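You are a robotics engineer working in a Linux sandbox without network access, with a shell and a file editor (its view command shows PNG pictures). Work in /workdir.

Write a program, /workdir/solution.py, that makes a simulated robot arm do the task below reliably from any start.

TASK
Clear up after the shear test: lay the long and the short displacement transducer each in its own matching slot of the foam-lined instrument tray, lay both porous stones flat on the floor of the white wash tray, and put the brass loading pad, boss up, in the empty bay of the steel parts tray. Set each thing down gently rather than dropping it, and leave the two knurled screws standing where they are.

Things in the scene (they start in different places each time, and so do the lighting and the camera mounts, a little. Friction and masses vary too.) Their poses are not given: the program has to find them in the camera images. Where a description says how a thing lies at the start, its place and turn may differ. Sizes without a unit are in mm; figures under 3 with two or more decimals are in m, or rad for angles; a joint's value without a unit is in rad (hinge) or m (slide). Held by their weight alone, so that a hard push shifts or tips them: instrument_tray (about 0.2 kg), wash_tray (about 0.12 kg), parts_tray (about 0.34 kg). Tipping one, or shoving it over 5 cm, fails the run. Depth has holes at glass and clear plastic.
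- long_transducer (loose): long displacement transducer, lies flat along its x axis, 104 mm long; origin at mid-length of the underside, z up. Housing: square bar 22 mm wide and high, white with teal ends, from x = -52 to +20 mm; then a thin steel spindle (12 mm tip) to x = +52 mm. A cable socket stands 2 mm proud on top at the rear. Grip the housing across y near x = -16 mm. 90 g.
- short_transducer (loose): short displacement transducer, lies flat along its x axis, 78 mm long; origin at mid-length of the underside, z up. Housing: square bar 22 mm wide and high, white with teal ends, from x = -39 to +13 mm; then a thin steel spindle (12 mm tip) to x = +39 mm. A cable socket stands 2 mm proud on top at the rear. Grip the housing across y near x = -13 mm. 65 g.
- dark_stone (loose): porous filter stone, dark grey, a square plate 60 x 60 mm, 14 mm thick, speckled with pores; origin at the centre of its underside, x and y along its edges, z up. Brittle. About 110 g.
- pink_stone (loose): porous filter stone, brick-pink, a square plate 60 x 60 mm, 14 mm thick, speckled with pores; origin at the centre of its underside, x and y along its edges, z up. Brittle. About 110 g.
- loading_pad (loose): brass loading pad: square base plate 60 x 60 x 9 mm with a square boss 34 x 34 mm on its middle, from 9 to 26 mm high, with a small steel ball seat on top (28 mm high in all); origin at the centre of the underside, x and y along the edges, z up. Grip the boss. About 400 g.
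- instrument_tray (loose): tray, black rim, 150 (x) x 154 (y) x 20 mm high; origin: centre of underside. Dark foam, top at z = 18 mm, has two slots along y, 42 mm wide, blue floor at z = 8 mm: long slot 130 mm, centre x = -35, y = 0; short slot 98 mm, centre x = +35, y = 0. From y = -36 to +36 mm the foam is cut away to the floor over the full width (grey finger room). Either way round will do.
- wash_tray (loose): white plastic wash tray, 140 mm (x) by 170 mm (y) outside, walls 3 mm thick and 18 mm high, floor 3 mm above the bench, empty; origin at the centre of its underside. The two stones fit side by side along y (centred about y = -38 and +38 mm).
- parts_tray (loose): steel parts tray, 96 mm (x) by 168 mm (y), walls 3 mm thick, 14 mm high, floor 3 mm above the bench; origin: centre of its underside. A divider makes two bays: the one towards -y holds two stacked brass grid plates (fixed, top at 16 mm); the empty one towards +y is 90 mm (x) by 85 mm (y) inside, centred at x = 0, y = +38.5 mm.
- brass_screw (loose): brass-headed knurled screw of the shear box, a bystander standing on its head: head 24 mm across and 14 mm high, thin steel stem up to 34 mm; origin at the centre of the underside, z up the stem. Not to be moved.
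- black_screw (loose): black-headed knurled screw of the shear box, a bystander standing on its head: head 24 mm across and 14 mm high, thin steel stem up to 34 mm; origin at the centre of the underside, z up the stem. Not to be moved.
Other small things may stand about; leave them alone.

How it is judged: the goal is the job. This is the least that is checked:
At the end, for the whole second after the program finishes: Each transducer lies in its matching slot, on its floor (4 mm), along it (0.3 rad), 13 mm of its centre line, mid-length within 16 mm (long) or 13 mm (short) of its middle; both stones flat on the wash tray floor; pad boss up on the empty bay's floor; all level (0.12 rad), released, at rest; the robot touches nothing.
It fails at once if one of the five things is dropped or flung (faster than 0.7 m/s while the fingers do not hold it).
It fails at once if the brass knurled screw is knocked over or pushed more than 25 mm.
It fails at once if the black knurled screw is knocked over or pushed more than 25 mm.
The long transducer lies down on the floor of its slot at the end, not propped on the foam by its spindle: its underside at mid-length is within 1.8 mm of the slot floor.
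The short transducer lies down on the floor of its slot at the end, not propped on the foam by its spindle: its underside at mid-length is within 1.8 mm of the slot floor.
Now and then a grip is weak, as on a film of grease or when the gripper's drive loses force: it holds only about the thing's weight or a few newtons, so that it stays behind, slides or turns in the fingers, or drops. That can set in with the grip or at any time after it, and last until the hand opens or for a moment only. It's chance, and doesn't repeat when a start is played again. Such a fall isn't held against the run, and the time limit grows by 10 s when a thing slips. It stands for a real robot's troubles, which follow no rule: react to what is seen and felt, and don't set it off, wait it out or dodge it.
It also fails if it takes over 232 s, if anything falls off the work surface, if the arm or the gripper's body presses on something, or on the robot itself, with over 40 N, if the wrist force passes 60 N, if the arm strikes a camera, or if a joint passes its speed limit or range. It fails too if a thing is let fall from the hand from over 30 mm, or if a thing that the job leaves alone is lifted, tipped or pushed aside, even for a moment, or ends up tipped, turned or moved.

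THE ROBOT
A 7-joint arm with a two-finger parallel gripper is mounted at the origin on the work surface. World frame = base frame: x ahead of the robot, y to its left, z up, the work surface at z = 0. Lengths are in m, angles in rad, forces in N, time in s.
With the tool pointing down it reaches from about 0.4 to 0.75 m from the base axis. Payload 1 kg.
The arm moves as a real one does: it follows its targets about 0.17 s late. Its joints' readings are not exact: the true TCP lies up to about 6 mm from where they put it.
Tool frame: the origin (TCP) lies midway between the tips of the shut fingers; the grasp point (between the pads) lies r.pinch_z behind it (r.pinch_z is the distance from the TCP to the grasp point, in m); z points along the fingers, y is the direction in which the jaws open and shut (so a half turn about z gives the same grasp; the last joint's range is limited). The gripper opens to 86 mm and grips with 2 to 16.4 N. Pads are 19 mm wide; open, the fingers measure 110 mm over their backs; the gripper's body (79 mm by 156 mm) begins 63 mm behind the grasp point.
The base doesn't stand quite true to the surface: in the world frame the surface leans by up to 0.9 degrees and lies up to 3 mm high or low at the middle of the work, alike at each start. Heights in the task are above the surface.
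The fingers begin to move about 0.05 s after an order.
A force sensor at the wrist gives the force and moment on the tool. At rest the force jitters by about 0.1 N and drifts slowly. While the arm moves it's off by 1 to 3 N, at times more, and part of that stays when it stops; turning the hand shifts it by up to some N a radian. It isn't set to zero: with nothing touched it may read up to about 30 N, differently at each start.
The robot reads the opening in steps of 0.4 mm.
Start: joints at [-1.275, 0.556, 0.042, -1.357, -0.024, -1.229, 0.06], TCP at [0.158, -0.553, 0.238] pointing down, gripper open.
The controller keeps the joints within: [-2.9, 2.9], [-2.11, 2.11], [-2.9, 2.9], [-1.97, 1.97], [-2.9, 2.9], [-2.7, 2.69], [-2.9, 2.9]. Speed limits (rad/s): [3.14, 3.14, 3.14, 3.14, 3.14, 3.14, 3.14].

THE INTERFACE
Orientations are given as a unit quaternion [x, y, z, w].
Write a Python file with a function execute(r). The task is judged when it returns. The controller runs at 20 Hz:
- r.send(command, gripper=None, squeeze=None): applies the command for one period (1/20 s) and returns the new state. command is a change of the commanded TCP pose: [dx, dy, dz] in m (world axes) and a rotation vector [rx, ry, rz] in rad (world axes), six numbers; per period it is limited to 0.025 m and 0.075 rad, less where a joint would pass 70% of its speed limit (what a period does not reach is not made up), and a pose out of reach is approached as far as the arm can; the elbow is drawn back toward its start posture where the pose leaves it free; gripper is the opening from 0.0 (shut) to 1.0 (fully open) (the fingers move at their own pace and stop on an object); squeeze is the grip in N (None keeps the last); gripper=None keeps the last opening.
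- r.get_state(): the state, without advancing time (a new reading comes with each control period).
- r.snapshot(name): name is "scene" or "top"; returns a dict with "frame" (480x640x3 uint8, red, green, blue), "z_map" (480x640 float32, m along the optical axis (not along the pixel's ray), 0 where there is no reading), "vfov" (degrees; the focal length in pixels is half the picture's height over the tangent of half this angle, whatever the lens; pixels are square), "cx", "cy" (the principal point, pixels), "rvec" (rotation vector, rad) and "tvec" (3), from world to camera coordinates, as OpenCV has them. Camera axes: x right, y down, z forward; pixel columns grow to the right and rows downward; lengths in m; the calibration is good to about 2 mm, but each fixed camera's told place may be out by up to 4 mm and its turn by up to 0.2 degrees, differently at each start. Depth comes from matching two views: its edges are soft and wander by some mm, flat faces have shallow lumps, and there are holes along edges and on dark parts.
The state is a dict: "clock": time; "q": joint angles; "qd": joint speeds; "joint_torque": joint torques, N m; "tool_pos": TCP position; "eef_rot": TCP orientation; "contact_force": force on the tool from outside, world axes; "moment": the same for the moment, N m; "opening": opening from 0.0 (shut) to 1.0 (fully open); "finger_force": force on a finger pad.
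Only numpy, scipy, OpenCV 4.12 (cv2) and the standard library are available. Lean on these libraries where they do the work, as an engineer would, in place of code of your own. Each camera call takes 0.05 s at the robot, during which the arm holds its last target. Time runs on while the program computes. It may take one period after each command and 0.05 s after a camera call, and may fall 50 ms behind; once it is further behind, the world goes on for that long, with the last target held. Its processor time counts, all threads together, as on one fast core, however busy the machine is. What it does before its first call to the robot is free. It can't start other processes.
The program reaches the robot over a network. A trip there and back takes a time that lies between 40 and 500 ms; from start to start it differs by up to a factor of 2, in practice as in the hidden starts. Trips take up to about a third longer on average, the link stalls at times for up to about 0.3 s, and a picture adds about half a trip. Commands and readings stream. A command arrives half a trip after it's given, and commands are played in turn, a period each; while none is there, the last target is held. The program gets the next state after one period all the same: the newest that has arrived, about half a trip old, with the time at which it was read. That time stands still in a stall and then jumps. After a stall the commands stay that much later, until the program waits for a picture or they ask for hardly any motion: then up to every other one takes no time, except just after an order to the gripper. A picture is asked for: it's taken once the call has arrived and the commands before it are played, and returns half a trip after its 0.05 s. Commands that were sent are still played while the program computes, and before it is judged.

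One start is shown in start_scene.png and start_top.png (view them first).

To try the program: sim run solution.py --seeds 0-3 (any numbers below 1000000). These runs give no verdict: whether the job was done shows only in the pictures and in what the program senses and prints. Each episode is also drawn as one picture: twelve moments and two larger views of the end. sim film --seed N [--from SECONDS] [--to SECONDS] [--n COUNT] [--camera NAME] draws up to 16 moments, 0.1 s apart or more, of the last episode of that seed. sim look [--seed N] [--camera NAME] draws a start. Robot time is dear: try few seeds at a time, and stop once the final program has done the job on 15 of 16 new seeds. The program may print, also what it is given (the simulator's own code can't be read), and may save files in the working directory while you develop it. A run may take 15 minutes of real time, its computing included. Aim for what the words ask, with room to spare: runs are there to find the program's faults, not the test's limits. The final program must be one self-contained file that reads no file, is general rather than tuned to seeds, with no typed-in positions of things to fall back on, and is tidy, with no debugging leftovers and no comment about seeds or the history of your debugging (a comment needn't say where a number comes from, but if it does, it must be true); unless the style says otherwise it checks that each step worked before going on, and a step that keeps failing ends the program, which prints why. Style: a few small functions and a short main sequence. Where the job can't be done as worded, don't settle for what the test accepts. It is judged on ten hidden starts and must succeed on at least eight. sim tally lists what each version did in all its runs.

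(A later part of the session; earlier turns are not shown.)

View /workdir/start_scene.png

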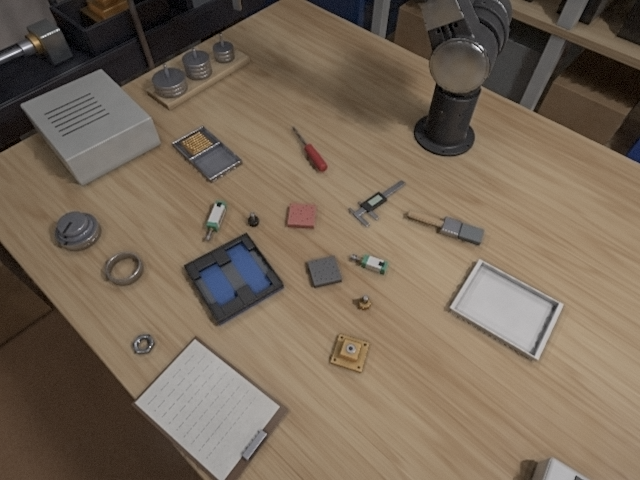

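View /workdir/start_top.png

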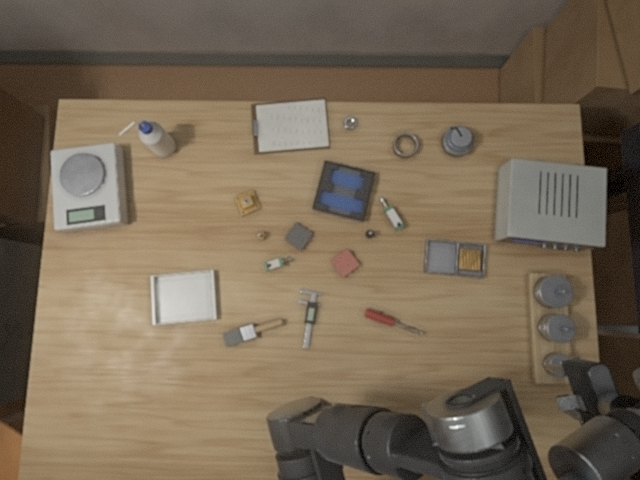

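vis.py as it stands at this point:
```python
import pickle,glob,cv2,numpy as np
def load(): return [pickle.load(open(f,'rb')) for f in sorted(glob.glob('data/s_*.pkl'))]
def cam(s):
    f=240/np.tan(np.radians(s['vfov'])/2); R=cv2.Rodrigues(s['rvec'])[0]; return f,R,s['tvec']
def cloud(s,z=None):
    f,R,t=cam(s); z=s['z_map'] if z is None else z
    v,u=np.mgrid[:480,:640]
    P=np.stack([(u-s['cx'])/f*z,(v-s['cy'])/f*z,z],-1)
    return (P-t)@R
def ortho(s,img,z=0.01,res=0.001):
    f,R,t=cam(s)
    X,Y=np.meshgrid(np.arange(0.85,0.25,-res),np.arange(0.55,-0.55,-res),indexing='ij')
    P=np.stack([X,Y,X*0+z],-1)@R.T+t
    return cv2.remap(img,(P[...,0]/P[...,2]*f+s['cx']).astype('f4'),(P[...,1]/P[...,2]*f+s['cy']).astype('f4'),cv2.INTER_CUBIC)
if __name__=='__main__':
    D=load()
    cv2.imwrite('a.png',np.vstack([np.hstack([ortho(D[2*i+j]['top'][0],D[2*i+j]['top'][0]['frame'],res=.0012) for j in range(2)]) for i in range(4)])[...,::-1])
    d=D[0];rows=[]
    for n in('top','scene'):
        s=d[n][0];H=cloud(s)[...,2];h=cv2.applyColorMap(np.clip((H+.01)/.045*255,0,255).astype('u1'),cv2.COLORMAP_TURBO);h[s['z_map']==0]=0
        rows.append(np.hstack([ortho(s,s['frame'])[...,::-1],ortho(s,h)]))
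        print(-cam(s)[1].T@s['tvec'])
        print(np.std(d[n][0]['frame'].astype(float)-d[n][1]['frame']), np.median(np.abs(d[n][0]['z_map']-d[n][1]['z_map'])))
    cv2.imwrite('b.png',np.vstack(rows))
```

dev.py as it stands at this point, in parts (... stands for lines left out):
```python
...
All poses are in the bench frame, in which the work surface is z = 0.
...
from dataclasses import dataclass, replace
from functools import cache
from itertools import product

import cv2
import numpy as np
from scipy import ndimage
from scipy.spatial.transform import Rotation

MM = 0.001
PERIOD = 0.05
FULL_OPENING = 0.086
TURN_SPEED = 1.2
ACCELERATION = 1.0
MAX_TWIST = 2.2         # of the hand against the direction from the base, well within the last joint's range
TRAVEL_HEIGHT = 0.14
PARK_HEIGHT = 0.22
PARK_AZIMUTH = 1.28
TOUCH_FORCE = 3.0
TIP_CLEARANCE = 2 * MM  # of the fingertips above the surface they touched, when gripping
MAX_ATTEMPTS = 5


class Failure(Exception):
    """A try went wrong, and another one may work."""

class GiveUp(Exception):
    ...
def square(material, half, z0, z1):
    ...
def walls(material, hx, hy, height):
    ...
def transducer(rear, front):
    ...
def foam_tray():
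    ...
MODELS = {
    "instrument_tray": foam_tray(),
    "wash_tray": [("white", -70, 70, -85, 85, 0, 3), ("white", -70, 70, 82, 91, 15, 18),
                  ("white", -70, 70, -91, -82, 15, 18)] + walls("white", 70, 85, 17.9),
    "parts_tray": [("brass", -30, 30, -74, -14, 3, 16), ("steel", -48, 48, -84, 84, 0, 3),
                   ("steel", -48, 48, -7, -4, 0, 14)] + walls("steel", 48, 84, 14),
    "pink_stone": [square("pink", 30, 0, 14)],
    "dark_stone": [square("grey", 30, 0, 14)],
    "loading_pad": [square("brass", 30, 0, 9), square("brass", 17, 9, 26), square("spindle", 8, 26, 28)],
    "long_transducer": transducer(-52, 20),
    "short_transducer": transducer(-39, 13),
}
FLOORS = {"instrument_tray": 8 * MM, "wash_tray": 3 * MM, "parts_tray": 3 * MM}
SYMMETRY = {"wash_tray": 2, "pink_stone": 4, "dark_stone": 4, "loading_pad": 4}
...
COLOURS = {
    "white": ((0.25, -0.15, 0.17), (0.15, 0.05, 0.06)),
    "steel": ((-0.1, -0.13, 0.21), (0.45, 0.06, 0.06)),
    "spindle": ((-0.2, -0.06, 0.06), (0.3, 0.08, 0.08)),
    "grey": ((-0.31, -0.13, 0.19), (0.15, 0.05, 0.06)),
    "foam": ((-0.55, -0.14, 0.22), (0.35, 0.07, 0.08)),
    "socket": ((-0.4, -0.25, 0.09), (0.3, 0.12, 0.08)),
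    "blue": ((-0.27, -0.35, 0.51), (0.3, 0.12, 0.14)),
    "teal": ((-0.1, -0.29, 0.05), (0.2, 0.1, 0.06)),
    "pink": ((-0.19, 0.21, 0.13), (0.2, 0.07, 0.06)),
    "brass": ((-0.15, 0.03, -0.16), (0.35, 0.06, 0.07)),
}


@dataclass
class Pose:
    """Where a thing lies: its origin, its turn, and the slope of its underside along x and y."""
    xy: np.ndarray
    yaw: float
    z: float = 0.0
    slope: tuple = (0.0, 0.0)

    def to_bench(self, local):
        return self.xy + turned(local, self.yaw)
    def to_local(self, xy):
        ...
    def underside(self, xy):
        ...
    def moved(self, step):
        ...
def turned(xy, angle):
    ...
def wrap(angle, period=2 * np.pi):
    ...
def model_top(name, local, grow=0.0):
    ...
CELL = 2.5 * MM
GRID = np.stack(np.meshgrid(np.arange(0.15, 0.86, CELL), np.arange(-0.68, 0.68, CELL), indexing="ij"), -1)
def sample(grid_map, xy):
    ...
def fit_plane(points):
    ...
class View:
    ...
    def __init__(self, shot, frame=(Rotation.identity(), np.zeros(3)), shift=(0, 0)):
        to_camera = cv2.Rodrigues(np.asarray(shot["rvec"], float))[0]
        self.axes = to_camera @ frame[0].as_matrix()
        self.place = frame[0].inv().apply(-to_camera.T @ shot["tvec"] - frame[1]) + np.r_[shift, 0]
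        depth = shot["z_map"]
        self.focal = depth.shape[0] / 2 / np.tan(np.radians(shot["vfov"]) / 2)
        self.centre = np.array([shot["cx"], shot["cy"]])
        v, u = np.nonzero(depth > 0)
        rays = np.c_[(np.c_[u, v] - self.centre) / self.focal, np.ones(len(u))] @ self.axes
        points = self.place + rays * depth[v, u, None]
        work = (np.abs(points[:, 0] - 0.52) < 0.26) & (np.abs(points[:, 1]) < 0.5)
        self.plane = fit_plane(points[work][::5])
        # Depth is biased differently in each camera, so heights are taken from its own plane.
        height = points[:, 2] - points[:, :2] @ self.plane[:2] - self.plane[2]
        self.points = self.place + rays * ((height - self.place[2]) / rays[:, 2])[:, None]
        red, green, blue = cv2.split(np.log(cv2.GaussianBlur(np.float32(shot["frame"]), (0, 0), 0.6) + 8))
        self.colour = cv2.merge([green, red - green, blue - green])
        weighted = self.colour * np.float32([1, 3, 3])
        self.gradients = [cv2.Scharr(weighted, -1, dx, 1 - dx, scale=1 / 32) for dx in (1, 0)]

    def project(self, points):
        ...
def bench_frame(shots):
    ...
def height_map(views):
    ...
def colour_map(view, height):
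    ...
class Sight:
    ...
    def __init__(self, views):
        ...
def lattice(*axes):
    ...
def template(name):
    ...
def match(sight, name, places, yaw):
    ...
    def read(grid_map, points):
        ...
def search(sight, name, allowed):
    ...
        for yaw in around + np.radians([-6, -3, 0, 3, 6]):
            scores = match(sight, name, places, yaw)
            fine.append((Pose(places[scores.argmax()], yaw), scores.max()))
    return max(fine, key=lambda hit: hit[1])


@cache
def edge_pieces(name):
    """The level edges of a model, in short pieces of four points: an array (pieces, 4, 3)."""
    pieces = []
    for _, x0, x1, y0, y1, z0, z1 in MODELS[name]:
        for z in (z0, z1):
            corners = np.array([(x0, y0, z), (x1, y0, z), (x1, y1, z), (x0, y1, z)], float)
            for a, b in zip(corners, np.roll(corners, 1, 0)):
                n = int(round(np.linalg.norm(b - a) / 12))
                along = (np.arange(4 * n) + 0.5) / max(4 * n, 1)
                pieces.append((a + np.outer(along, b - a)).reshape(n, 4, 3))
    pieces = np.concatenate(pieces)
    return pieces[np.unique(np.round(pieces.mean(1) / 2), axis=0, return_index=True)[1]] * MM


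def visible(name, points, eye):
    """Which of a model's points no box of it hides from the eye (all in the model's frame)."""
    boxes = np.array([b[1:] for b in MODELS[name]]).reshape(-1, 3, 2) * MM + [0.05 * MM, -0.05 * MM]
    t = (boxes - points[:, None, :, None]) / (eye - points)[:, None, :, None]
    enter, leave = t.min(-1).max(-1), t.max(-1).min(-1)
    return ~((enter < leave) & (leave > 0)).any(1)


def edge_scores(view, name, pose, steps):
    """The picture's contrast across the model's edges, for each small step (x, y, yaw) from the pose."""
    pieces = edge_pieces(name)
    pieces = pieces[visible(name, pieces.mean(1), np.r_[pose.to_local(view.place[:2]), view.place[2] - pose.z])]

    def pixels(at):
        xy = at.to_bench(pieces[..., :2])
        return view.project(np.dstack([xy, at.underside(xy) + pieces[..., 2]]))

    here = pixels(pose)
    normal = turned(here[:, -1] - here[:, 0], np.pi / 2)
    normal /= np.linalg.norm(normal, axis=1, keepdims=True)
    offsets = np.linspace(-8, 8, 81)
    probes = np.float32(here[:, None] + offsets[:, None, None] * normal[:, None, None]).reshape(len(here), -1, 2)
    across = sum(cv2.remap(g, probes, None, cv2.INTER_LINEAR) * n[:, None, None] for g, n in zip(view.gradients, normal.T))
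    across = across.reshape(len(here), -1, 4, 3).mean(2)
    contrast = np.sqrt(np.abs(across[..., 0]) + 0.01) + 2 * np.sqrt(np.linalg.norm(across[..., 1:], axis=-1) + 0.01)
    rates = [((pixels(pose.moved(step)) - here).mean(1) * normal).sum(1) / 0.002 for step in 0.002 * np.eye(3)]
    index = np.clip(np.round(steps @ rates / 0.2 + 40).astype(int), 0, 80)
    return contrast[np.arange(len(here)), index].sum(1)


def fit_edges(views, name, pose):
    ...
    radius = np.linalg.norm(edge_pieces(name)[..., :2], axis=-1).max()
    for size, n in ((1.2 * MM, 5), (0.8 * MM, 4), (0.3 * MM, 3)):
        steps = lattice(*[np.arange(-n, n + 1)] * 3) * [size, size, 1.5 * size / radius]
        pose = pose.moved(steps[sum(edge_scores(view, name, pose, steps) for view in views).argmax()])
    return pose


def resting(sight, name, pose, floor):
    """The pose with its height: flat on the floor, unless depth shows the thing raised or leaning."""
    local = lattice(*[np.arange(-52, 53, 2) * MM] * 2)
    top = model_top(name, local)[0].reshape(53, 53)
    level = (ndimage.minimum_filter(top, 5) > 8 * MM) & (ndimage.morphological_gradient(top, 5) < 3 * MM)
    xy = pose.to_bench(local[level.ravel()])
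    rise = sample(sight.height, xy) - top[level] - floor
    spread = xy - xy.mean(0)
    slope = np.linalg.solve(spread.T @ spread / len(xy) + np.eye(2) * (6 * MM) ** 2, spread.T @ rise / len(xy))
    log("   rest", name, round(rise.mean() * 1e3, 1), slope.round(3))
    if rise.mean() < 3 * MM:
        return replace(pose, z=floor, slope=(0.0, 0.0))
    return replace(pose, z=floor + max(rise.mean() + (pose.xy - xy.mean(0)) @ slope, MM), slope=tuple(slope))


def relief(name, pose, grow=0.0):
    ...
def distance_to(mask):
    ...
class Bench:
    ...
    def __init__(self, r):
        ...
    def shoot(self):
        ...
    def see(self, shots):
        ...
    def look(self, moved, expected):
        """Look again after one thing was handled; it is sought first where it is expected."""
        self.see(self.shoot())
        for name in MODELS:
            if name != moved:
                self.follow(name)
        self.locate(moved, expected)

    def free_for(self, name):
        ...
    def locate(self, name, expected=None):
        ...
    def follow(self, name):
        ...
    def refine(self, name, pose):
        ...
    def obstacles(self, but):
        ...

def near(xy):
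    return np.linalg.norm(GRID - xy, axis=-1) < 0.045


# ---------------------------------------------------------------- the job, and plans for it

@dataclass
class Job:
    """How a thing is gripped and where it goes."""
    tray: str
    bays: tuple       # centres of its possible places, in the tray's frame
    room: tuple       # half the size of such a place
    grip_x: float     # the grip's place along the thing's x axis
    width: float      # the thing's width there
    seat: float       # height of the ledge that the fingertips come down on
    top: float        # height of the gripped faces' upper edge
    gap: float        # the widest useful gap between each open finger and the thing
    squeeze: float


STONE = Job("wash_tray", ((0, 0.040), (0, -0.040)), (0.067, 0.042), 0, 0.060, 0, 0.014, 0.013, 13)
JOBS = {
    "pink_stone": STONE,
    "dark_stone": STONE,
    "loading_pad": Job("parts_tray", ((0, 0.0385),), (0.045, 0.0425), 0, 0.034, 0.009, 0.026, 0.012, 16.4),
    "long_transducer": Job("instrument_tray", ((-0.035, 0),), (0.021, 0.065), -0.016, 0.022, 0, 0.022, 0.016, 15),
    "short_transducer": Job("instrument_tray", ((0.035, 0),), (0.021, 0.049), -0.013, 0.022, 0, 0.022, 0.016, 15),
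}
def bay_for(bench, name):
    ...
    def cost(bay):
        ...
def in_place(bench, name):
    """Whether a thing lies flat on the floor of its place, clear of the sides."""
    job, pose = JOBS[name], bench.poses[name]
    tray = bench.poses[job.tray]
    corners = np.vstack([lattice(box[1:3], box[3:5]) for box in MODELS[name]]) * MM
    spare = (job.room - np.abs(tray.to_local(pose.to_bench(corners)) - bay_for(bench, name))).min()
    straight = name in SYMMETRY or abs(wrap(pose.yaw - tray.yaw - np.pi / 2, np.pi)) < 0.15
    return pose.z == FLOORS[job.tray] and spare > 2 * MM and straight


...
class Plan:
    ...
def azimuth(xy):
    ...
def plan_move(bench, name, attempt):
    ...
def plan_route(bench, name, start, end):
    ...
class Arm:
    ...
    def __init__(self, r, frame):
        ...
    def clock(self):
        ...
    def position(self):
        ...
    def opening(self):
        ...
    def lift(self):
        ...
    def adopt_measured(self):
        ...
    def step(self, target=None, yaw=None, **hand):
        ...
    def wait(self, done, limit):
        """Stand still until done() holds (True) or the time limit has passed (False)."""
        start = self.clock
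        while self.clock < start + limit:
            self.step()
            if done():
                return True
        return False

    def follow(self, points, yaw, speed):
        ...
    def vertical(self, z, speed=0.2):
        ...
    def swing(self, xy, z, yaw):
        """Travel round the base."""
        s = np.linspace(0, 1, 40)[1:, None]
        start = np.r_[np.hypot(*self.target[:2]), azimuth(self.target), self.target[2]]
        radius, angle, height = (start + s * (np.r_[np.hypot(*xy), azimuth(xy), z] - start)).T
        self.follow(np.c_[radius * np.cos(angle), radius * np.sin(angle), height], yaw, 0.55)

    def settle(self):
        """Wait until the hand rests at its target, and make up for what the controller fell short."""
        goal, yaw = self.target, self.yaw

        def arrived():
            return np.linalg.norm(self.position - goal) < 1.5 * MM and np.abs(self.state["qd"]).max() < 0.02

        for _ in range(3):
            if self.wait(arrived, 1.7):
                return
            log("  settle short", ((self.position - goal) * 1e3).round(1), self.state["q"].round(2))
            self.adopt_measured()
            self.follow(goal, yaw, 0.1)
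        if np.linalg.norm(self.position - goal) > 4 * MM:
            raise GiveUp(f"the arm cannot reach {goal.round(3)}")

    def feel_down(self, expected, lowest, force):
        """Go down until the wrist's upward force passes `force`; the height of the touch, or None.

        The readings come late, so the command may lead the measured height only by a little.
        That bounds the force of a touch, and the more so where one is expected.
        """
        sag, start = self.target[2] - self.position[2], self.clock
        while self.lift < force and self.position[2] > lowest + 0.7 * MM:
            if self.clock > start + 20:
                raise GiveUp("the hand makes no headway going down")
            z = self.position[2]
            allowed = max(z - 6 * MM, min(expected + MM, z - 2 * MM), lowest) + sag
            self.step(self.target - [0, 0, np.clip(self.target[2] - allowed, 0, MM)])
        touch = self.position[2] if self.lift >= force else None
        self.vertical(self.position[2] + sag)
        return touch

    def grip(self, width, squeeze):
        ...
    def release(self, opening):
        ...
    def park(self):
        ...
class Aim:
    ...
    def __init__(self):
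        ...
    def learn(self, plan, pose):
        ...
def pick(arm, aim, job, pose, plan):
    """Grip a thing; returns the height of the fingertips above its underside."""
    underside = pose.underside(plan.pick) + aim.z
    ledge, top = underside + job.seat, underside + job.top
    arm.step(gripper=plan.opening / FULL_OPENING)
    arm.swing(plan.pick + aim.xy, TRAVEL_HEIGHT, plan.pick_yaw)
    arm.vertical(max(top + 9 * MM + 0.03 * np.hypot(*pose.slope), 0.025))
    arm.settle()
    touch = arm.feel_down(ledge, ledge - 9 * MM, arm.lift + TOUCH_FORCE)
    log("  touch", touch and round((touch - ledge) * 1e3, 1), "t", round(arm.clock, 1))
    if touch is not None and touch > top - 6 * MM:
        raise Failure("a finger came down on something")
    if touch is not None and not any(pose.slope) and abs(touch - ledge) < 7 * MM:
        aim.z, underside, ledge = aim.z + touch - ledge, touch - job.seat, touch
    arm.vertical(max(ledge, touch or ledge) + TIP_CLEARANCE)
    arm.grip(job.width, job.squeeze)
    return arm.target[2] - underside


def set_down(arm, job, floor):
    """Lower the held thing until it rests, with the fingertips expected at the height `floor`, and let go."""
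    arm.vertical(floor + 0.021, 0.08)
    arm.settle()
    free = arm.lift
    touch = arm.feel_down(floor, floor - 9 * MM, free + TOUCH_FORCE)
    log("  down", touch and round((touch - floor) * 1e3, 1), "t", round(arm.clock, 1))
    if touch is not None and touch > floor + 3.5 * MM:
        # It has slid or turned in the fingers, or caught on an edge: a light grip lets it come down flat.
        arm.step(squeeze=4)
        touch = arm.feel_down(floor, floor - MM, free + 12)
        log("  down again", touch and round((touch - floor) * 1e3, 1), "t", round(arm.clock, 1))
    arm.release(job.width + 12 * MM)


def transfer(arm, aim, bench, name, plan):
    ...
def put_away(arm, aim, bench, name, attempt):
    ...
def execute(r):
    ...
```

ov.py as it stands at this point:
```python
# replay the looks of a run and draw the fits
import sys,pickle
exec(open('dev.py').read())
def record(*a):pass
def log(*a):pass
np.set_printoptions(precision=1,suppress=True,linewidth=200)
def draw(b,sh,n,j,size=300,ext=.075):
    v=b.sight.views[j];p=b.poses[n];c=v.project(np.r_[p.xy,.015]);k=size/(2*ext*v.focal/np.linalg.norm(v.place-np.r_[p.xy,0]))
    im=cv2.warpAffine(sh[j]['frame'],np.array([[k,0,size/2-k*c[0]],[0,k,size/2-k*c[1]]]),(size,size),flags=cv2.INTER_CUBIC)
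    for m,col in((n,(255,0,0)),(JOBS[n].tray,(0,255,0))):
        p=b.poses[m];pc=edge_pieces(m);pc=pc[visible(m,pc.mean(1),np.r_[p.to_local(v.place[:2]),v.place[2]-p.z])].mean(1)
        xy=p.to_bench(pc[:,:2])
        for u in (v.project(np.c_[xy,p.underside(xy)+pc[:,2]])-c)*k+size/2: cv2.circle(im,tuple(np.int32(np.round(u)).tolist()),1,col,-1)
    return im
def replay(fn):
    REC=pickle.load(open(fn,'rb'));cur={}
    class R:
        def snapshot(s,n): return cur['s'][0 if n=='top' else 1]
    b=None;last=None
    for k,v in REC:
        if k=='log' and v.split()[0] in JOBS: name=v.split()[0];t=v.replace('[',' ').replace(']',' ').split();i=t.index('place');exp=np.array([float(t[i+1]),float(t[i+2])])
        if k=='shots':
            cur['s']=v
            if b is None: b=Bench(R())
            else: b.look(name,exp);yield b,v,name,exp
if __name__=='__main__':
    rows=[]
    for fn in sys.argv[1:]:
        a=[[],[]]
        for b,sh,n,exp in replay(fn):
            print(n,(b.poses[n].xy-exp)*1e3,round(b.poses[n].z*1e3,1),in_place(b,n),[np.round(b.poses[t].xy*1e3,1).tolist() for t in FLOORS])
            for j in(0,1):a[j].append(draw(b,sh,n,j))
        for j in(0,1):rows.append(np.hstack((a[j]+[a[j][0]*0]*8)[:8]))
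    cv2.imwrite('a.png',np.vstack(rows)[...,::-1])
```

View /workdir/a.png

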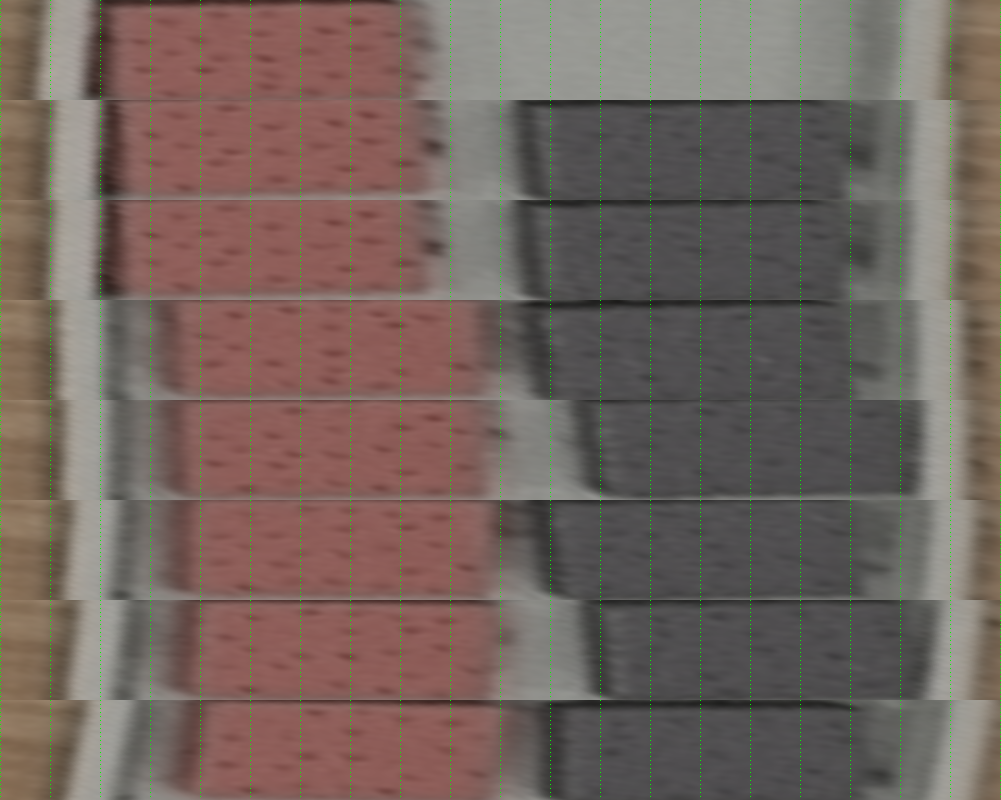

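```bash
cd /workdir; python3 - <<'E'
s=open('dev.py').read()
a=s.index('@cache\ndef edge_pieces');b=s.index('def visible');c=s.index('def edge_scores');d=s.index('def resting')
open('old_edges.py','w').write(s[a:b]+s[c:d])
faces='''@cache
def surface(name):
    """Points near the borders of a model's faces, with their normals, their areas and a number for each kind of face."""
    points, normals, areas, kinds, numbers = [], [], [], [], {}
    for material, *limits in MODELS[name]:
        box = np.reshape(limits, (3, 2))
        size = box[:, 1] - box[:, 0]
        counts = np.ceil(size / (3 if name in FLOORS else 1.6)).astype(int)
        for axis, side in ((0, 0), (0, 1), (1, 0), (1, 1), (2, 1)):
            flat = np.arange(3) != axis
            grid = box[:, 0] + size * lattice(*[(np.arange(n) + 0.5) / n if f else [side] for n, f in zip(counts, flat)])
            grid = grid[np.abs(grid[..., None] - box)[:, flat].min((1, 2)) < 9]
            points.append(grid * MM)
            normals += [np.eye(3)[axis] * (2 * side - 1)] * len(grid)
            areas += [np.prod((size / counts)[flat])] * len(grid)
            kinds += [numbers.setdefault((material, axis, side, round(box[2, 1])), len(numbers))] * len(grid)
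    return np.vstack(points), np.array(normals), np.array(areas), np.array(kinds)


def visible(name, points, eye):
    """Which of the points no box of a model hides from the eye (all in the model's frame)."""
    clear = np.ones(len(points), bool)
    for box in np.array([b[1:] for b in MODELS[name]]).reshape(-1, 3, 2) * MM + [0.02 * MM, -0.02 * MM]:
        low, high = ((limit - points) / (eye - points) for limit in box.T)
        enter, leave = np.minimum(low, high).max(1), np.maximum(low, high).min(1)
        clear &= (enter >= leave) | (leave <= 0)
    return clear


def blotchiness(view, name, pose):
    """A cost of poses near the given one: how far the picture under each face strays from that face's colour."""
    points, normals, areas, kinds = surface(name)
    eye = np.r_[pose.to_local(view.place[:2]), view.place[2] - pose.z]
    weights = areas * (normals @ eye) / np.linalg.norm(eye) ** 3
    seen = weights > 0
    seen[seen] = visible(name, points[seen], eye)
    points, weights, kinds = points[seen], weights[seen], kinds[seen]

    def colours(at):
        xy = at.to_bench(points[:, :2])
        pixels = view.project(np.c_[xy, at.underside(xy) + points[:, 2]])
        return cv2.remap(view.colour, pixels[None], None, cv2.INTER_LINEAR)[0] / FACE_SPREAD

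    usual = colours(pose)
    for kind in np.unique(kinds):
        usual[kinds == kind] = np.median(usual[kinds == kind], axis=0)
    return lambda at: weights @ (1 - 1 / (1 + (colours(at) - usual) ** 2 @ np.ones(3)))


def fit_faces(views, name, pose):
    """The pose, near a rough one, at which the model's faces cover evenly coloured parts of the pictures."""
    unit = np.array([MM, MM, MM / np.abs(surface(name)[0]).max()])
    for reach in (3, 1.5, 1):
        costs = [blotchiness(view, name, pose) for view in views]
        best = minimize(lambda step: sum(cost(pose.moved(step * unit)) for cost in costs), np.zeros(3), method="Nelder-Mead",
                        options={"initial_simplex": reach * np.eye(4, 3, -1), "xatol": reach / 8, "fatol": np.inf})
        pose = pose.moved(best.x * unit)
    return pose


'''
s=s[:a]+faces+s[d:]
s=s.replace('fit_edges','fit_faces').replace("from scipy.spatial","from scipy.optimize import minimize\nfrom scipy.spatial")
s=s.replace('''        weighted = self.colour * np.float32([1, 3, 3])
        self.gradients = [cv2.Scharr(weighted, -1, dx, 1 - dx, scale=1 / 32) for dx in (1, 0)]
''','')
s=s.replace("\n\n@dataclass\nclass Pose","FACE_SPREAD = np.float32([0.2, 0.08, 0.08])  # how much the same three vary within one face\n\n\n@dataclass\nclass Pose")
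open('dev.py','w').write(s)
o=open('ov.py').read().replace("def record","exec(open('old_edges.py').read())\ndef record");open('ov.py','w').write(o)
E
cat > t2.py <<'E'
import pickle,sys,time
from vis import load
exec(open('dev.py').read())
D=load();np.set_printoptions(precision=1,suppress=True,linewidth=200)
SS=[]
for d in D:
    shots=[d['top'][0],d['scene'][0]];fr=bench_frame(shots);S=Sight([View(s,fr) for s in shots]);r=np.linalg.norm(GRID,axis=-1);al=(r>.35)&(r<.8)&(GRID[...,0]>.25)
    SS.append((S,{n:search(S,n,al)[0] for n in MODELS}))
for sp in ([.1,.05,.05],[.2,.08,.08],[.2,.05,.05],[.35,.08,.08],[.35,.15,.15],[.6,.15,.15]):
    FACE_SPREAD=np.float32(sp);res=[];t=time.time()
    for S,P in SS:
        f=np.array([[np.r_[q.xy,q.yaw] for q in [fit_faces([v],n,P[n]) for v in S.views]] for n in MODELS]);df=(f[:,0]-f[:,1]);df[:,:2]-=np.median(df[:,:2],0);res.append(df*[1e3,1e3,57.3])
    res=np.array(res);print(sp,np.sqrt((res[...,:2]**2).sum(-1).mean(0)),np.sqrt((res[...,2]**2).mean(0)),np.sqrt((res[...,:2]**2).sum(-1).mean()).round(2),(time.time()-t)/8)
E
export OMP_NUM_THREADS=1; python3 t2.py;python3 ov.py runs/r_*_209418.pkl runs/r_*_214945.pkl runs/r_*211583.pkl
```

View /workdir/a.png

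```text
[0.1, 0.05, 0.05] [2.1 4.9 3.1 2.  2.1 2.5 2.  1.8] [0.5 0.3 0.6 1.5 1.2 1.7 2.8 2.2] 2.73 0.5448469519615173
[0.2, 0.08, 0.08] [1.9 4.2 3.2 1.3 2.  1.8 1.7 2. ] [0.4 0.2 0.7 1.2 1.  2.6 2.3 1.8] 2.42 0.5263461470603943
[0.2, 0.05, 0.05] [1.6 4.4 3.6 1.3 2.2 1.7 1.8 2. ] [0.3 0.2 0.6 1.1 1.3 1.9 3.4 2. ] 2.52 0.5285830497741699
[0.35, 0.08, 0.08] [1.3 3.7 3.6 1.2 2.1 1.4 1.9 2. ] [0.4 0.2 0.6 0.9 1.1 1.6 2.8 1.8] 2.35 0.518348217010498
[0.35, 0.15, 0.15] [1.7 3.7 3.1 1.7 1.7 1.7 1.8 1.8] [0.3 0.1 0.7 1.1 0.7 1.8 1.3 1.8] 2.27 0.5223895609378815
[0.6, 0.15, 0.15] [1.3 3.4 3.4 1.5 2.1 1.4 1.9 2.1] [0.3 0.1 0.7 0.9 1.  1.2 1.3 1.8] 2.27 0.51769158244133
pink_stone [-0.1  5.8] 3.0 True [[423.0, 399.7], [632.8, -97.8], [431.7, -450.2]]
dark_stone [-0.1 -1.2] 3.0 True [[423.1, 399.6], [635.6, -99.6], [431.7, -450.2]]
loading_pad [4.3 4.9] 3.0 True [[423.1, 399.6], [638.0, -99.1], [431.6, -450.5]]
pink_stone [-2.2 -4.9] 3.0 True [[423.1, 399.6], [637.3, -100.9], [431.6, -450.5]]
dark_stone [ 0.8 -9.7] 3.0 False [[423.1, 399.6], [636.5, -102.4], [431.6, -450.5]]
dark_stone [-2.3  0.5] 3.0 True [[423.1, 399.6], [636.5, -103.4], [431.6, -450.5]]
dark_stone [ 1.6 -9.1] 3.0 False [[423.1, 399.6], [634.4, -105.0], [431.6, -450.5]]
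dark_stone [-2.1  0.4] 3.0 True [[423.1, 399.6], [633.4, -106.0], [431.6, -450.5]]
pink_stone [0.6 1. ] 3.0 True [[377.1, -241.5], [678.0, -47.9], [345.7, 419.3]]
dark_stone [-2.4  0.2] 3.0 True [[377.0, -241.5], [681.0, -48.1], [345.7, 419.3]]
dark_stone [0.4 7.2] 3.0 True [[377.0, -241.5], [679.1, -47.9], [345.8, 419.3]]
dark_stone [-3.8 -6.2] 3.0 True [[377.0, -241.5], [675.1, -48.5], [345.8, 419.3]]
loading_pad [ 3.6 -9.5] 3.0 False [[377.0, -241.3], [674.8, -48.6], [345.8, 419.0]]
loading_pad [ 0.7 -2.2] 3.0 True [[377.0, -240.9], [674.8, -48.7], [345.7, 417.6]]
long_transducer [ -0.1 -12.8] 8.0 True [[369.9, -240.4], [674.8, -48.7], [345.6, 417.5]]
short_transducer [10.4 -8.5] 8.0 True [[371.8, -238.6], [674.8, -48.7], [345.6, 417.4]]
pink_stone [-3.1  5.1] 3.0 True [[363.0, -296.4], [683.2, 18.3], [467.7, 467.9]]
dark_stone [ 2.4 -2.5] 3.0 True [[363.0, -296.3], [686.5, 17.9], [467.7, 467.9]]
loading_pad [-1.  -8.6] 3.0 True [[363.0, -296.2], [688.3, 18.0], [467.7, 468.1]]
long_transducer [  2.5 -14.8] 8.0 True [[367.3, -297.0], [689.0, 18.1], [467.6, 468.3]]
short_transducer [ 1.5 20.8] 8.0 False [[371.6, -298.4], [689.1, 17.9], [467.5, 468.3]]
short_transducer [ 5.  12.1] 8.0 True [[369.9, -298.7], [689.1, 17.9], [467.6, 468.4]]
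```

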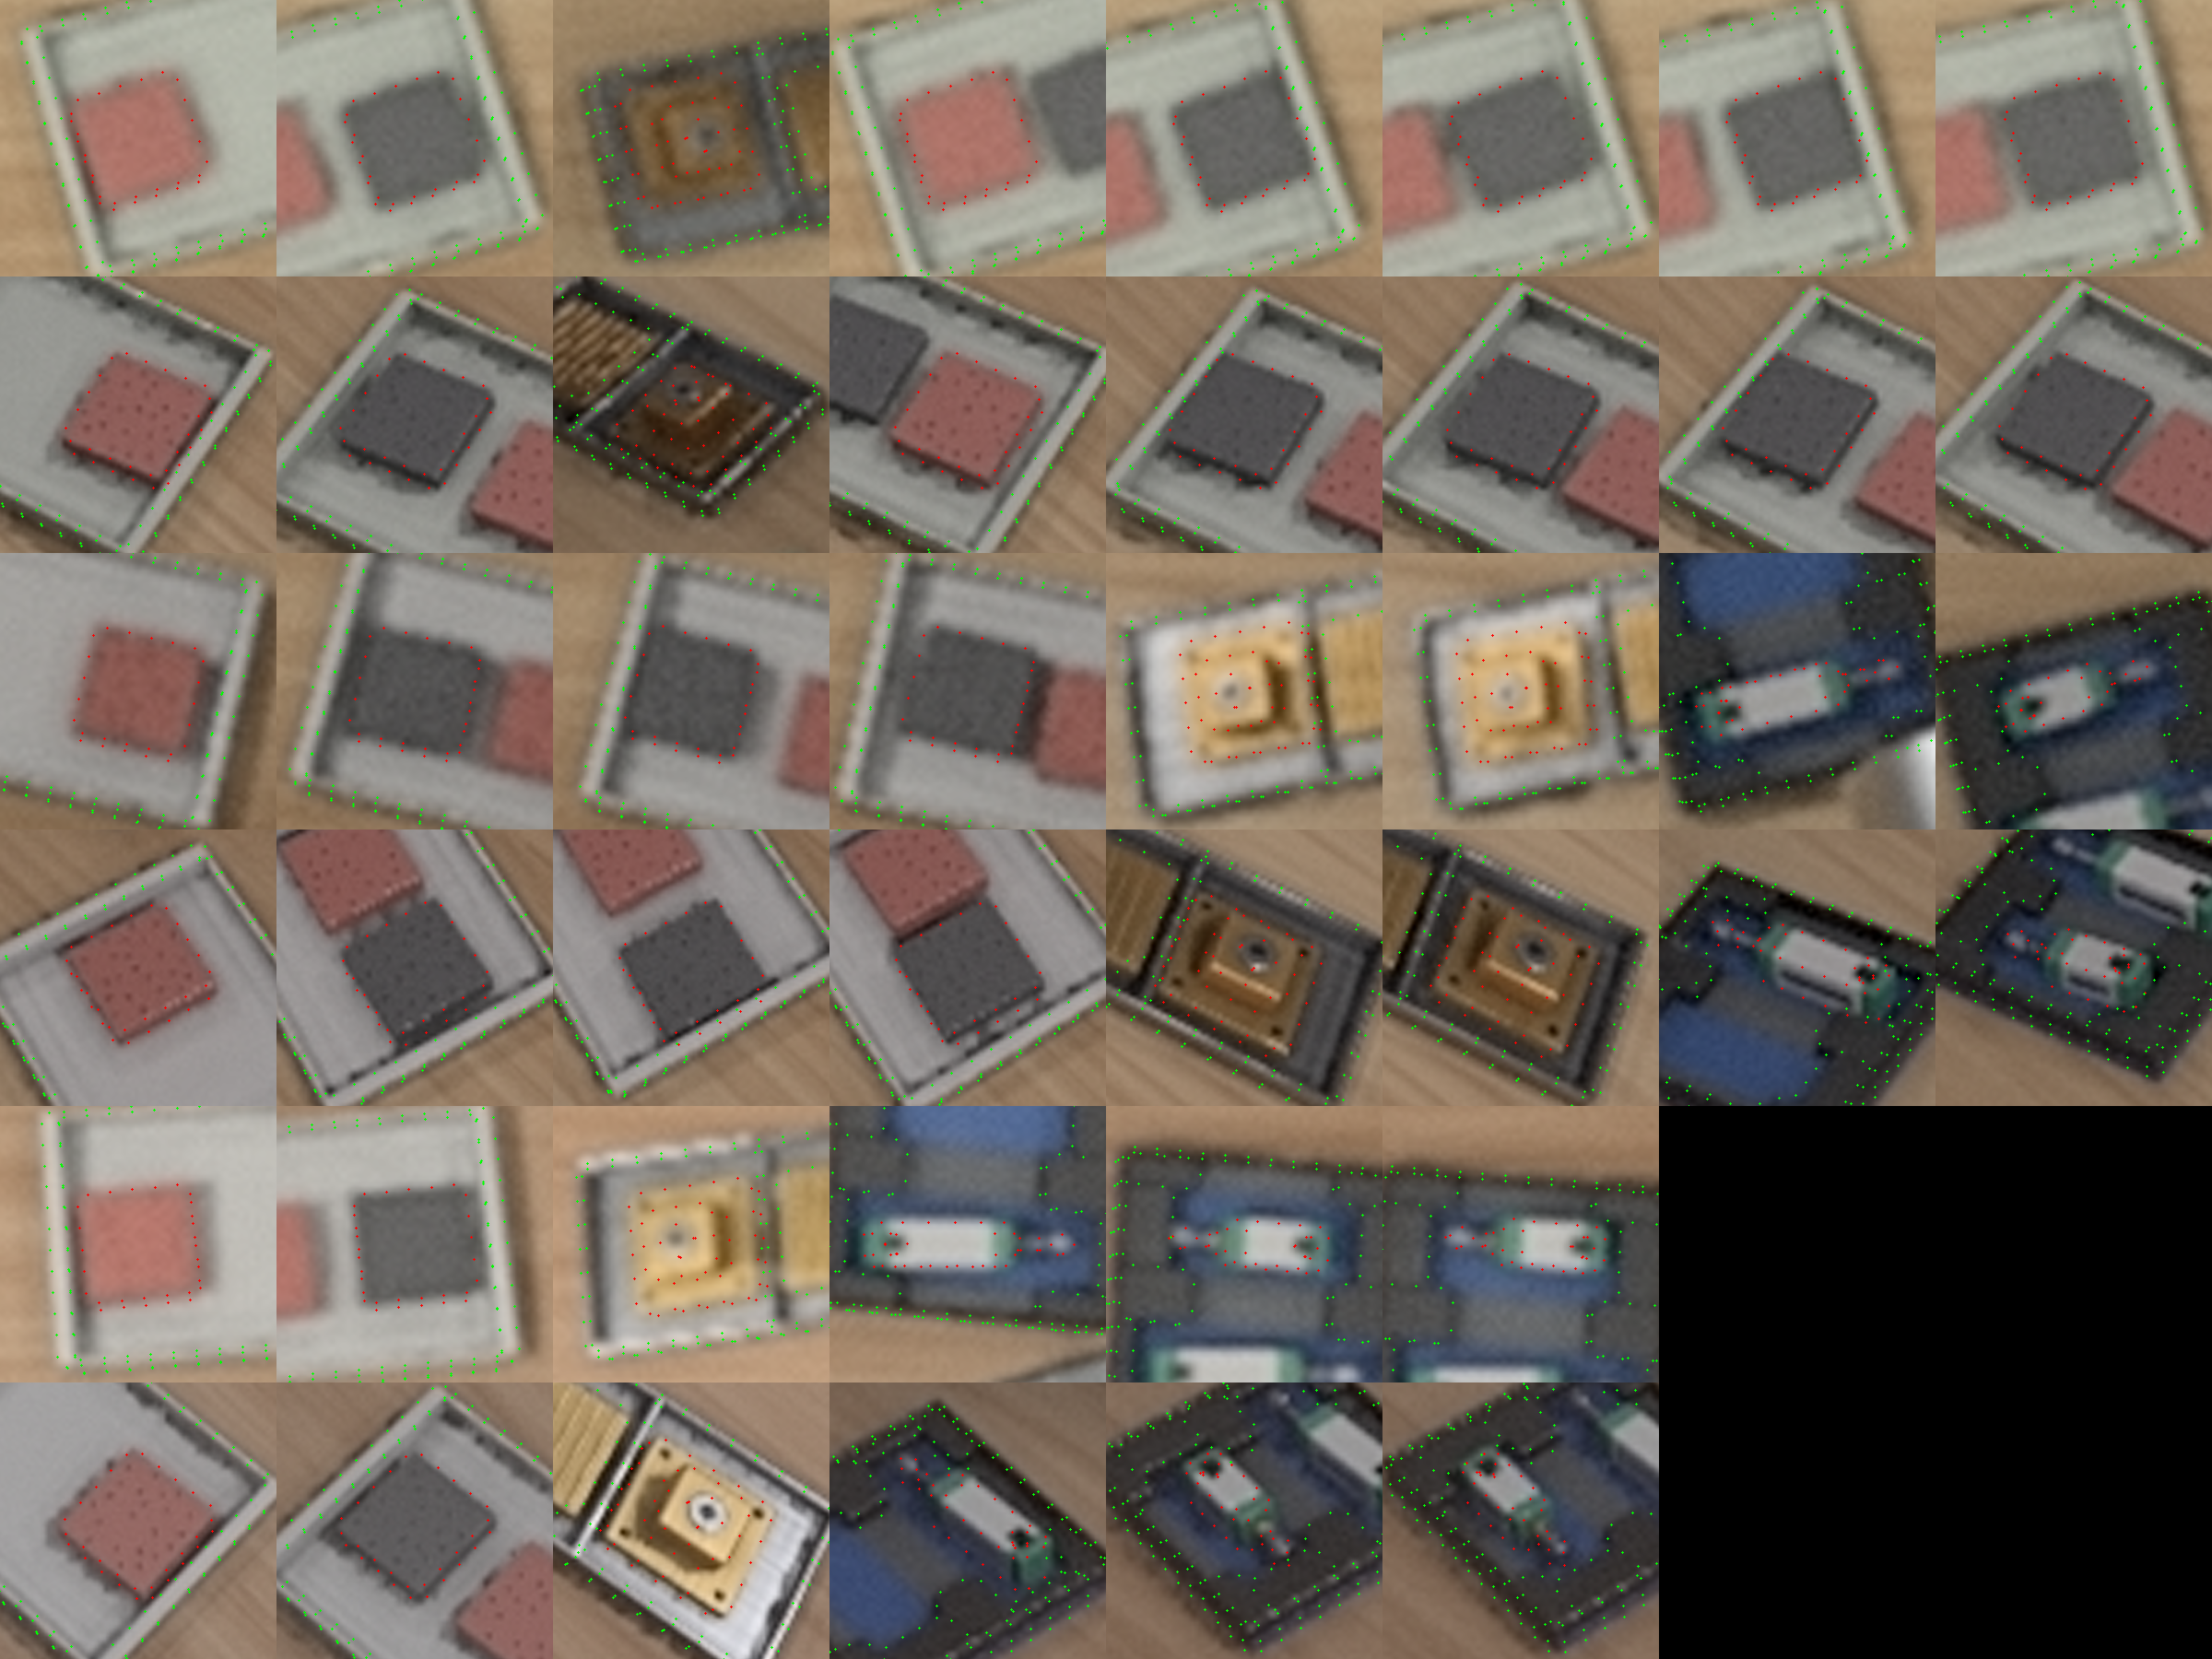

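```bash
cd /workdir; python3 - <<'E'
s=open('dev.py').read()
def rep(a,b):
    global s
    assert a in s,a
    s=s.replace(a,b)
rep("[0.2, 0.08, 0.08])","[0.35, 0.12, 0.12])")
rep("height], yaw, 0.55)","height], yaw, 0.46)")
rep('''        goal, yaw = self.target, self.yaw

        def arrived():
            return np.linalg.norm(self.position - goal) < 1.5 * MM and np.abs(self.state["qd"]).max() < 0.02
''','''        goal, yaw, errors = self.target, self.yaw, []

        def arrived():
            errors.append(np.linalg.norm(self.position - goal))
            return len(errors) >= 3 and max(errors[-3:]) < 2 * MM
''')
rep("self.wait(arrived, 1.7)","self.wait(arrived, 1.8)")
rep('''        sag, start = self.target[2] - self.position[2], self.clock
        while self.lift < force and self.position[2] > lowest + 0.7 * MM:''','''        start = self.clock
        while self.lift < force and self.position[2] > lowest + 1.5 * MM:''')
rep("min(expected + MM, z - 2 * MM), lowest) + sag","min(expected, z - 2.5 * MM), lowest)")
rep('''        touch = self.position[2] if self.lift >= force else None
        self.vertical(self.position[2] + sag)
        return touch
''','''        return self.position[2] if self.lift >= force else None
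''')
rep('''    arm.vertical(max(ledge, touch or ledge) + TIP_CLEARANCE)
    arm.grip(job.width, job.squeeze)
    return arm.target[2] - underside''','''    tips = max(ledge, touch or ledge) + TIP_CLEARANCE
    arm.vertical(tips)
    arm.wait(lambda: arm.position[2] > tips - 1.5 * MM, 2.0)
    arm.grip(job.width, job.squeeze)
    return arm.position[2] - underside''')
rep("TIP_CLEARANCE = 2 * MM","TIP_CLEARANCE = 3 * MM")
rep('''    arm.release(job.width + 12 * MM)''','''    arm.vertical(arm.position[2] + 0.5 * MM)
    arm.wait(lambda: arm.lift < free + job.weight + 2, 1.2)
    arm.release(job.width + 12 * MM)''')
rep("    squeeze: float\n","    squeeze: float\n    weight: float\n    margin: float     # the least room it must have all round; below 0 it may touch the sides\n")
rep("0.013, 13)","0.013, 13, 1.1, -1.5 * MM)");rep("0.012, 16.4)","0.012, 16.4, 3.9, -1.5 * MM)")
rep("-0.016, 0.022, 0, 0.022, 0.016, 15)","-0.016, 0.022, 0, 0.022, 0.016, 15, 0.9, 2.5 * MM)");rep("-0.013, 0.022, 0, 0.022, 0.016, 15)","-0.013, 0.022, 0, 0.022, 0.016, 15, 0.65, 2.5 * MM)")
rep("spare > 2 * MM","spare > job.margin")
rep('''    straight = name in''','''    log("   spare", name, round(spare * 1e3, 1))
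    straight = name in''')
rep("floor, floor - MM, free + 12","floor, floor - 2 * MM, free + 12")
rep('''        self.locate(moved, expected)''','''        self.locate(moved, expected)
        log("  trays", [np.round(self.poses[t].xy * 1e3, 1).tolist() for t in FLOORS])''')
open('dev.py','w').write(s)
E
cat dev.py hooks.py > try.py; sim run try.py --seeds 3-6
```

```text
seed 3: ran (155.12 s, 4.6 s of it while the program computed)
  peaks (forces smoothed over 0.04 s; joint_speed as a share of its limit): {'wrist_N': 15.72, 'joint_speed': 0.56}
  printed:
      clear 45.0
    pink_stone t 3.4 pick [0.645 0.287] 1.82 place [ 0.64  -0.063] 1.7 open 0.086 [0. 0.]
      settle short [-0.4 -3.8  3. ] [ 0.31  0.99  0.29 -1.14 -0.27 -1.03 -1.22]
      touch 1.1 t 15.7
      grip 60.3 13.0
      down -0.9 t 27.7
      trays [[470.1, 261.7], [645.6, -102.9], [489.7, -395.0]]
      miss [-0.9  2.3] aim [0. 0.]
      clear 47.2
    dark_stone t 33.8 pick [ 0.626 -0.267] -1.76 place [ 0.651 -0.143] -1.44 open 0.086 [0. 0.]
      touch -1.4 t 45.4
      grip 60.3 13.0
      down 0.0 t 56.2
      trays [[470.1, 261.7], [649.9, -104.1], [489.7, -395.0]]
      miss [3.7 4.9] aim [-0.7 -0.1]
      clear 39.2
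    loading_pad t 61.8 pick [0.472 0.104] -0.23 place [ 0.48  -0.358] -1.3 open 0.058 [0. 0.]
      touch -0.4 t 74.2
      grip 33.9 16.3
      down -0.9 t 87.0
      trays [[470.1, 261.7], [650.2, -104.1], [490.0, -395.4]]
      miss [ 2.1 -0.7] aim [-3.  0.]
      clear 15.0
    long_transducer t 92.0 pick [0.571 0.032] 0.44 place [0.436 0.244] 1.62 open 0.054 [-0.016  0.   ]
      touch 0.7 t 104.8
      grip 22.0 15.0
      down 0.5 t 115.4
      trays [[470.0, 261.6], [650.2, -104.1], [490.0, -395.4]]
      miss [5.4 3.5] aim [-3.7 -0.3]
      clear 100.1
    short_transducer t 119.3 pick [ 0.425 -0.097] -1.25 place [0.504 0.276] -1.52 open 0.054 [-0.013  0.   ]
      touch -0.3 t 133.2
      grip 22.0 13.9
      down 1.1 t 145.3
      trays [[472.3, 261.9], [650.2, -104.1], [490.1, -395.4]]
      miss [-1.5  2.1] aim [-1.5 -1.9]
    All five things are in their places.
    /workdir/runs/r_1799227659_215484.pkl
seed 4: ran (156.31 s, 4.79 s of it while the program computed)
  peaks (forces smoothed over 0.04 s; joint_speed as a share of its limit): {'wrist_N': 14.87, 'joint_speed': 0.48}
  printed:
      clear 49.4
    pink_stone t 3.2 pick [ 0.501 -0.167] -1.55 place [0.575 0.028] -1.56 open 0.086 [0. 0.]
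      settle short [-0.9 -3.6  2.8] [-0.27  0.76 -0.02 -1.72  0.03 -0.66  1.24]
      touch -0.2 t 13.3
      grip 60.3 13.0
      down -0.6 t 24.0
      trays [[527.0, -341.1], [574.2, 67.0], [345.4, 431.4]]
      miss [-3.6  2.3] aim [0. 0.]
      clear 26.6
    dark_stone t 29.6 pick [ 0.425 -0.059] 1.2 place [0.574 0.107] 1.58 open 0.086 [0. 0.]
      touch -0.2 t 41.0
      grip 60.3 13.0
      down -1.0 t 52.9
      trays [[527.0, -341.0], [576.4, 67.1], [345.4, 431.3]]
      miss [ 0.5 -0.9] aim [2.4 0. ]
      clear 62.9
    loading_pad t 58.2 pick [ 0.666 -0.182] 0.15 place [0.351 0.469] 1.44 open 0.058 [0. 0.]
      touch 0.6 t 69.8
      grip 33.9 19.4
      down -1.1 t 84.8
      trays [[527.0, -340.8], [576.5, 67.1], [345.2, 431.1]]
      miss [-0.7 -2.6] aim [2.5 0.2]
      clear 79.0
    long_transducer t 88.0 pick [0.44  0.233] -0.34 place [ 0.492 -0.325] -1.58 open 0.054 [-0.016  0.   ]
      touch -1.1 t 100.1
      grip 22.0 15.0
      down -0.6 t 114.1
      trays [[529.2, -341.6], [576.6, 67.7], [345.2, 431.2]]
      miss [ 3.9 -0.2] aim [2.1 1.8]
      clear 31.6
    short_transducer t 119.2 pick [0.67  0.208] 1.83 place [ 0.564 -0.329] 1.56 open 0.054 [-0.013  0.   ]
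      touch 0.9 t 134.1
      grip 22.7 15.0
      down 0.2 t 147.1
      trays [[529.1, -341.6], [576.6, 67.8], [345.1, 431.3]]
      miss [-1.  -0.5] aim [1.1 1.8]
    All five things are in their places.
    /workdir/runs/r_1799227666_212148.pkl
seed 5: ran (148.19 s, 4.69 s of it while the program computed)
  peaks (forces smoothed over 0.04 s; joint_speed as a share of its limit): {'wrist_N': 16.61, 'joint_speed': 0.27}
  printed:
      clear 43.2
    pink_stone t 2.7 pick [0.53  0.335] 0.72 place [0.388 0.44 ] 1.28 open 0.086 [0. 0.]
      settle short [-0.3 -3.7  3. ] [ 0.5   0.86  0.16 -1.45 -0.17 -0.82  0.  ]
      touch 1.3 t 13.2
      grip 60.3 13.0
      down -0.2 t 21.8
      trays [[418.1, -262.2], [399.8, 478.6], [642.0, 7.9]]
      miss [4.3 0.9] aim [0. 0.]
      clear 27.7
    dark_stone t 26.2 pick [ 0.561 -0.193] 1.22 place [0.411 0.517] 1.29 open 0.086 [0. 0.]
      touch 0.2 t 35.8
      grip 60.3 13.0
      down -0.9 t 49.2
      trays [[418.1, -262.2], [402.2, 478.5], [642.0, 7.8]]
      miss [-0.3 -4.2] aim [ 2.6 -0.6]
      clear 33.9
    loading_pad t 53.6 pick [ 0.427 -0.106] 0.8 place [0.643 0.046] 1.54 open 0.058 [0. 0.]
      touch -1.2 t 63.0
      grip 33.9 24.2
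    loading_pad: it slipped out of the fingers
      trays [[418.0, -262.2], [402.2, 478.5], [642.0, 7.8]]
      clear 39.1
    loading_pad t 70.8 pick [ 0.422 -0.101] 0.8 place [0.643 0.046] 1.54 open 0.058 [0. 0.]
      touch 0.0 t 79.0
      grip 34.3 16.6
      down 0.6 t 88.6
      trays [[418.0, -262.2], [402.2, 478.5], [642.0, 7.8]]
      miss [-0.   1.5] aim [ 2.3 -0.5]
      clear 12.6
    long_transducer t 94.2 pick [ 0.611 -0.122] -0.17 place [ 0.38  -0.254] -1.35 open 0.043 [-0.016  0.   ]
      touch 1.1 t 104.8
      grip 22.0 16.8
      down -0.5 t 114.8
      trays [[422.6, -261.9], [402.2, 478.5], [642.0, 7.8]]
      miss [ 5.8 -3.3] aim [ 2.6 -1. ]
      clear 26.4
    short_transducer t 119.4 pick [0.53  0.076] -1.65 place [ 0.454 -0.242] -1.36 open 0.054 [-0.013  0.   ]
      touch -0.0 t 129.0
      grip 22.0 14.9
      down -1.9 t 140.3
      trays [[425.7, -260.5], [402.2, 478.5], [642.0, 7.8]]
      miss [ 4.3 -2.5] aim [ 0.6 -3.3]
    All five things are in their places.
    /workdir/runs/r_1799227674_211700.pkl
seed 6: ran (159.72 s, 5.14 s of it while the program computed)
  peaks (forces smoothed over 0.04 s; joint_speed as a share of its limit): {'wrist_N': 14.52, 'joint_speed': 0.35}
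  printed:
      clear 55.5
    pink_stone t 2.9 pick [ 0.467 -0.113] -1.42 place [0.618 0.003] -1.6 open 0.086 [0. 0.]
      settle short [-0.5 -3.8  2.9] [-0.16  0.7  -0.04 -1.87  0.05 -0.56  1.18]
      touch -0.9 t 12.5
      grip 60.3 13.0
      down -0.6 t 23.2
      trays [[331.2, 290.3], [622.3, 41.6], [538.8, -326.2]]
      miss [1.6 2.8] aim [0. 0.]
      clear 63.6
    dark_stone t 29.0 pick [0.523 0.332] -0.79 place [0.623 0.082] -1.59 open 0.086 [0. 0.]
      touch 1.1 t 37.7
      grip 60.3 13.0
      down -0.7 t 49.1
      trays [[331.2, 290.3], [625.7, 41.9], [538.8, -326.2]]
      miss [-0.5  2.2] aim [-0.7  0.1]
      clear 73.6
    loading_pad t 54.7 pick [ 0.374 -0.254] -0.58 place [ 0.53  -0.289] -1.33 open 0.058 [0. 0.]
      touch -1.6 t 65.3
      grip 33.9 17.9
      down 0.2 t 75.2
      trays [[331.2, 290.6], [626.6, 42.2], [538.9, -327.1]]
      miss [ 8.3 -3.8] aim [-0.  1.]
      clear 19.2
    long_transducer t 80.4 pick [ 0.55  -0.177] 0.29 place [0.297 0.274] 1.6 open 0.054 [-0.016  0.   ]
      touch 0.3 t 91.4
      grip 22.0 15.0
      down 0.8 t 103.8
      trays [[331.2, 290.5], [626.7, 42.0], [539.1, -327.7]]
      miss [ 5.7 -0.2] aim [-2.7 -1.6]
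      clear 56.3
    short_transducer t 108.3 pick [0.551 0.218] 2.19 place [0.366 0.304] 1.6 open 0.054 [-0.013  0.   ]
      touch 1.0 t 118.4
      grip 22.0 14.9
      down -1.2 t 128.8
      trays [[336.7, 290.7], [626.7, 42.0], [539.0, -327.7]]
      miss [ 4.4 -6. ] aim [-1.4 -0.9]
      clear 12.3
    short_transducer t 133.3 pick [0.362 0.298] 1.59 place [0.371 0.304] 1.59 open 0.043 [-0.013  0.   ]
      touch -0.0 t 142.5
      grip 22.0 15.0
      down -0.1 t 151.6
      trays [[330.6, 289.9], [626.8, 42.0], [539.0, -327.8]]
      miss [ 1.2 -1.6] aim [0.7 0.4]
    All five things are in their places.
    /workdir/runs/r_1799227675_214356.pkl
seed 3 drawn, picture: /workdir/pics/film_16_3.png
seed 4 drawn, picture: /workdir/pics/film_16_4.png
seed 5 drawn, picture: /workdir/pics/film_16_5.png
seed 6 drawn, picture: /workdir/pics/film_16_6.png
4 run
```

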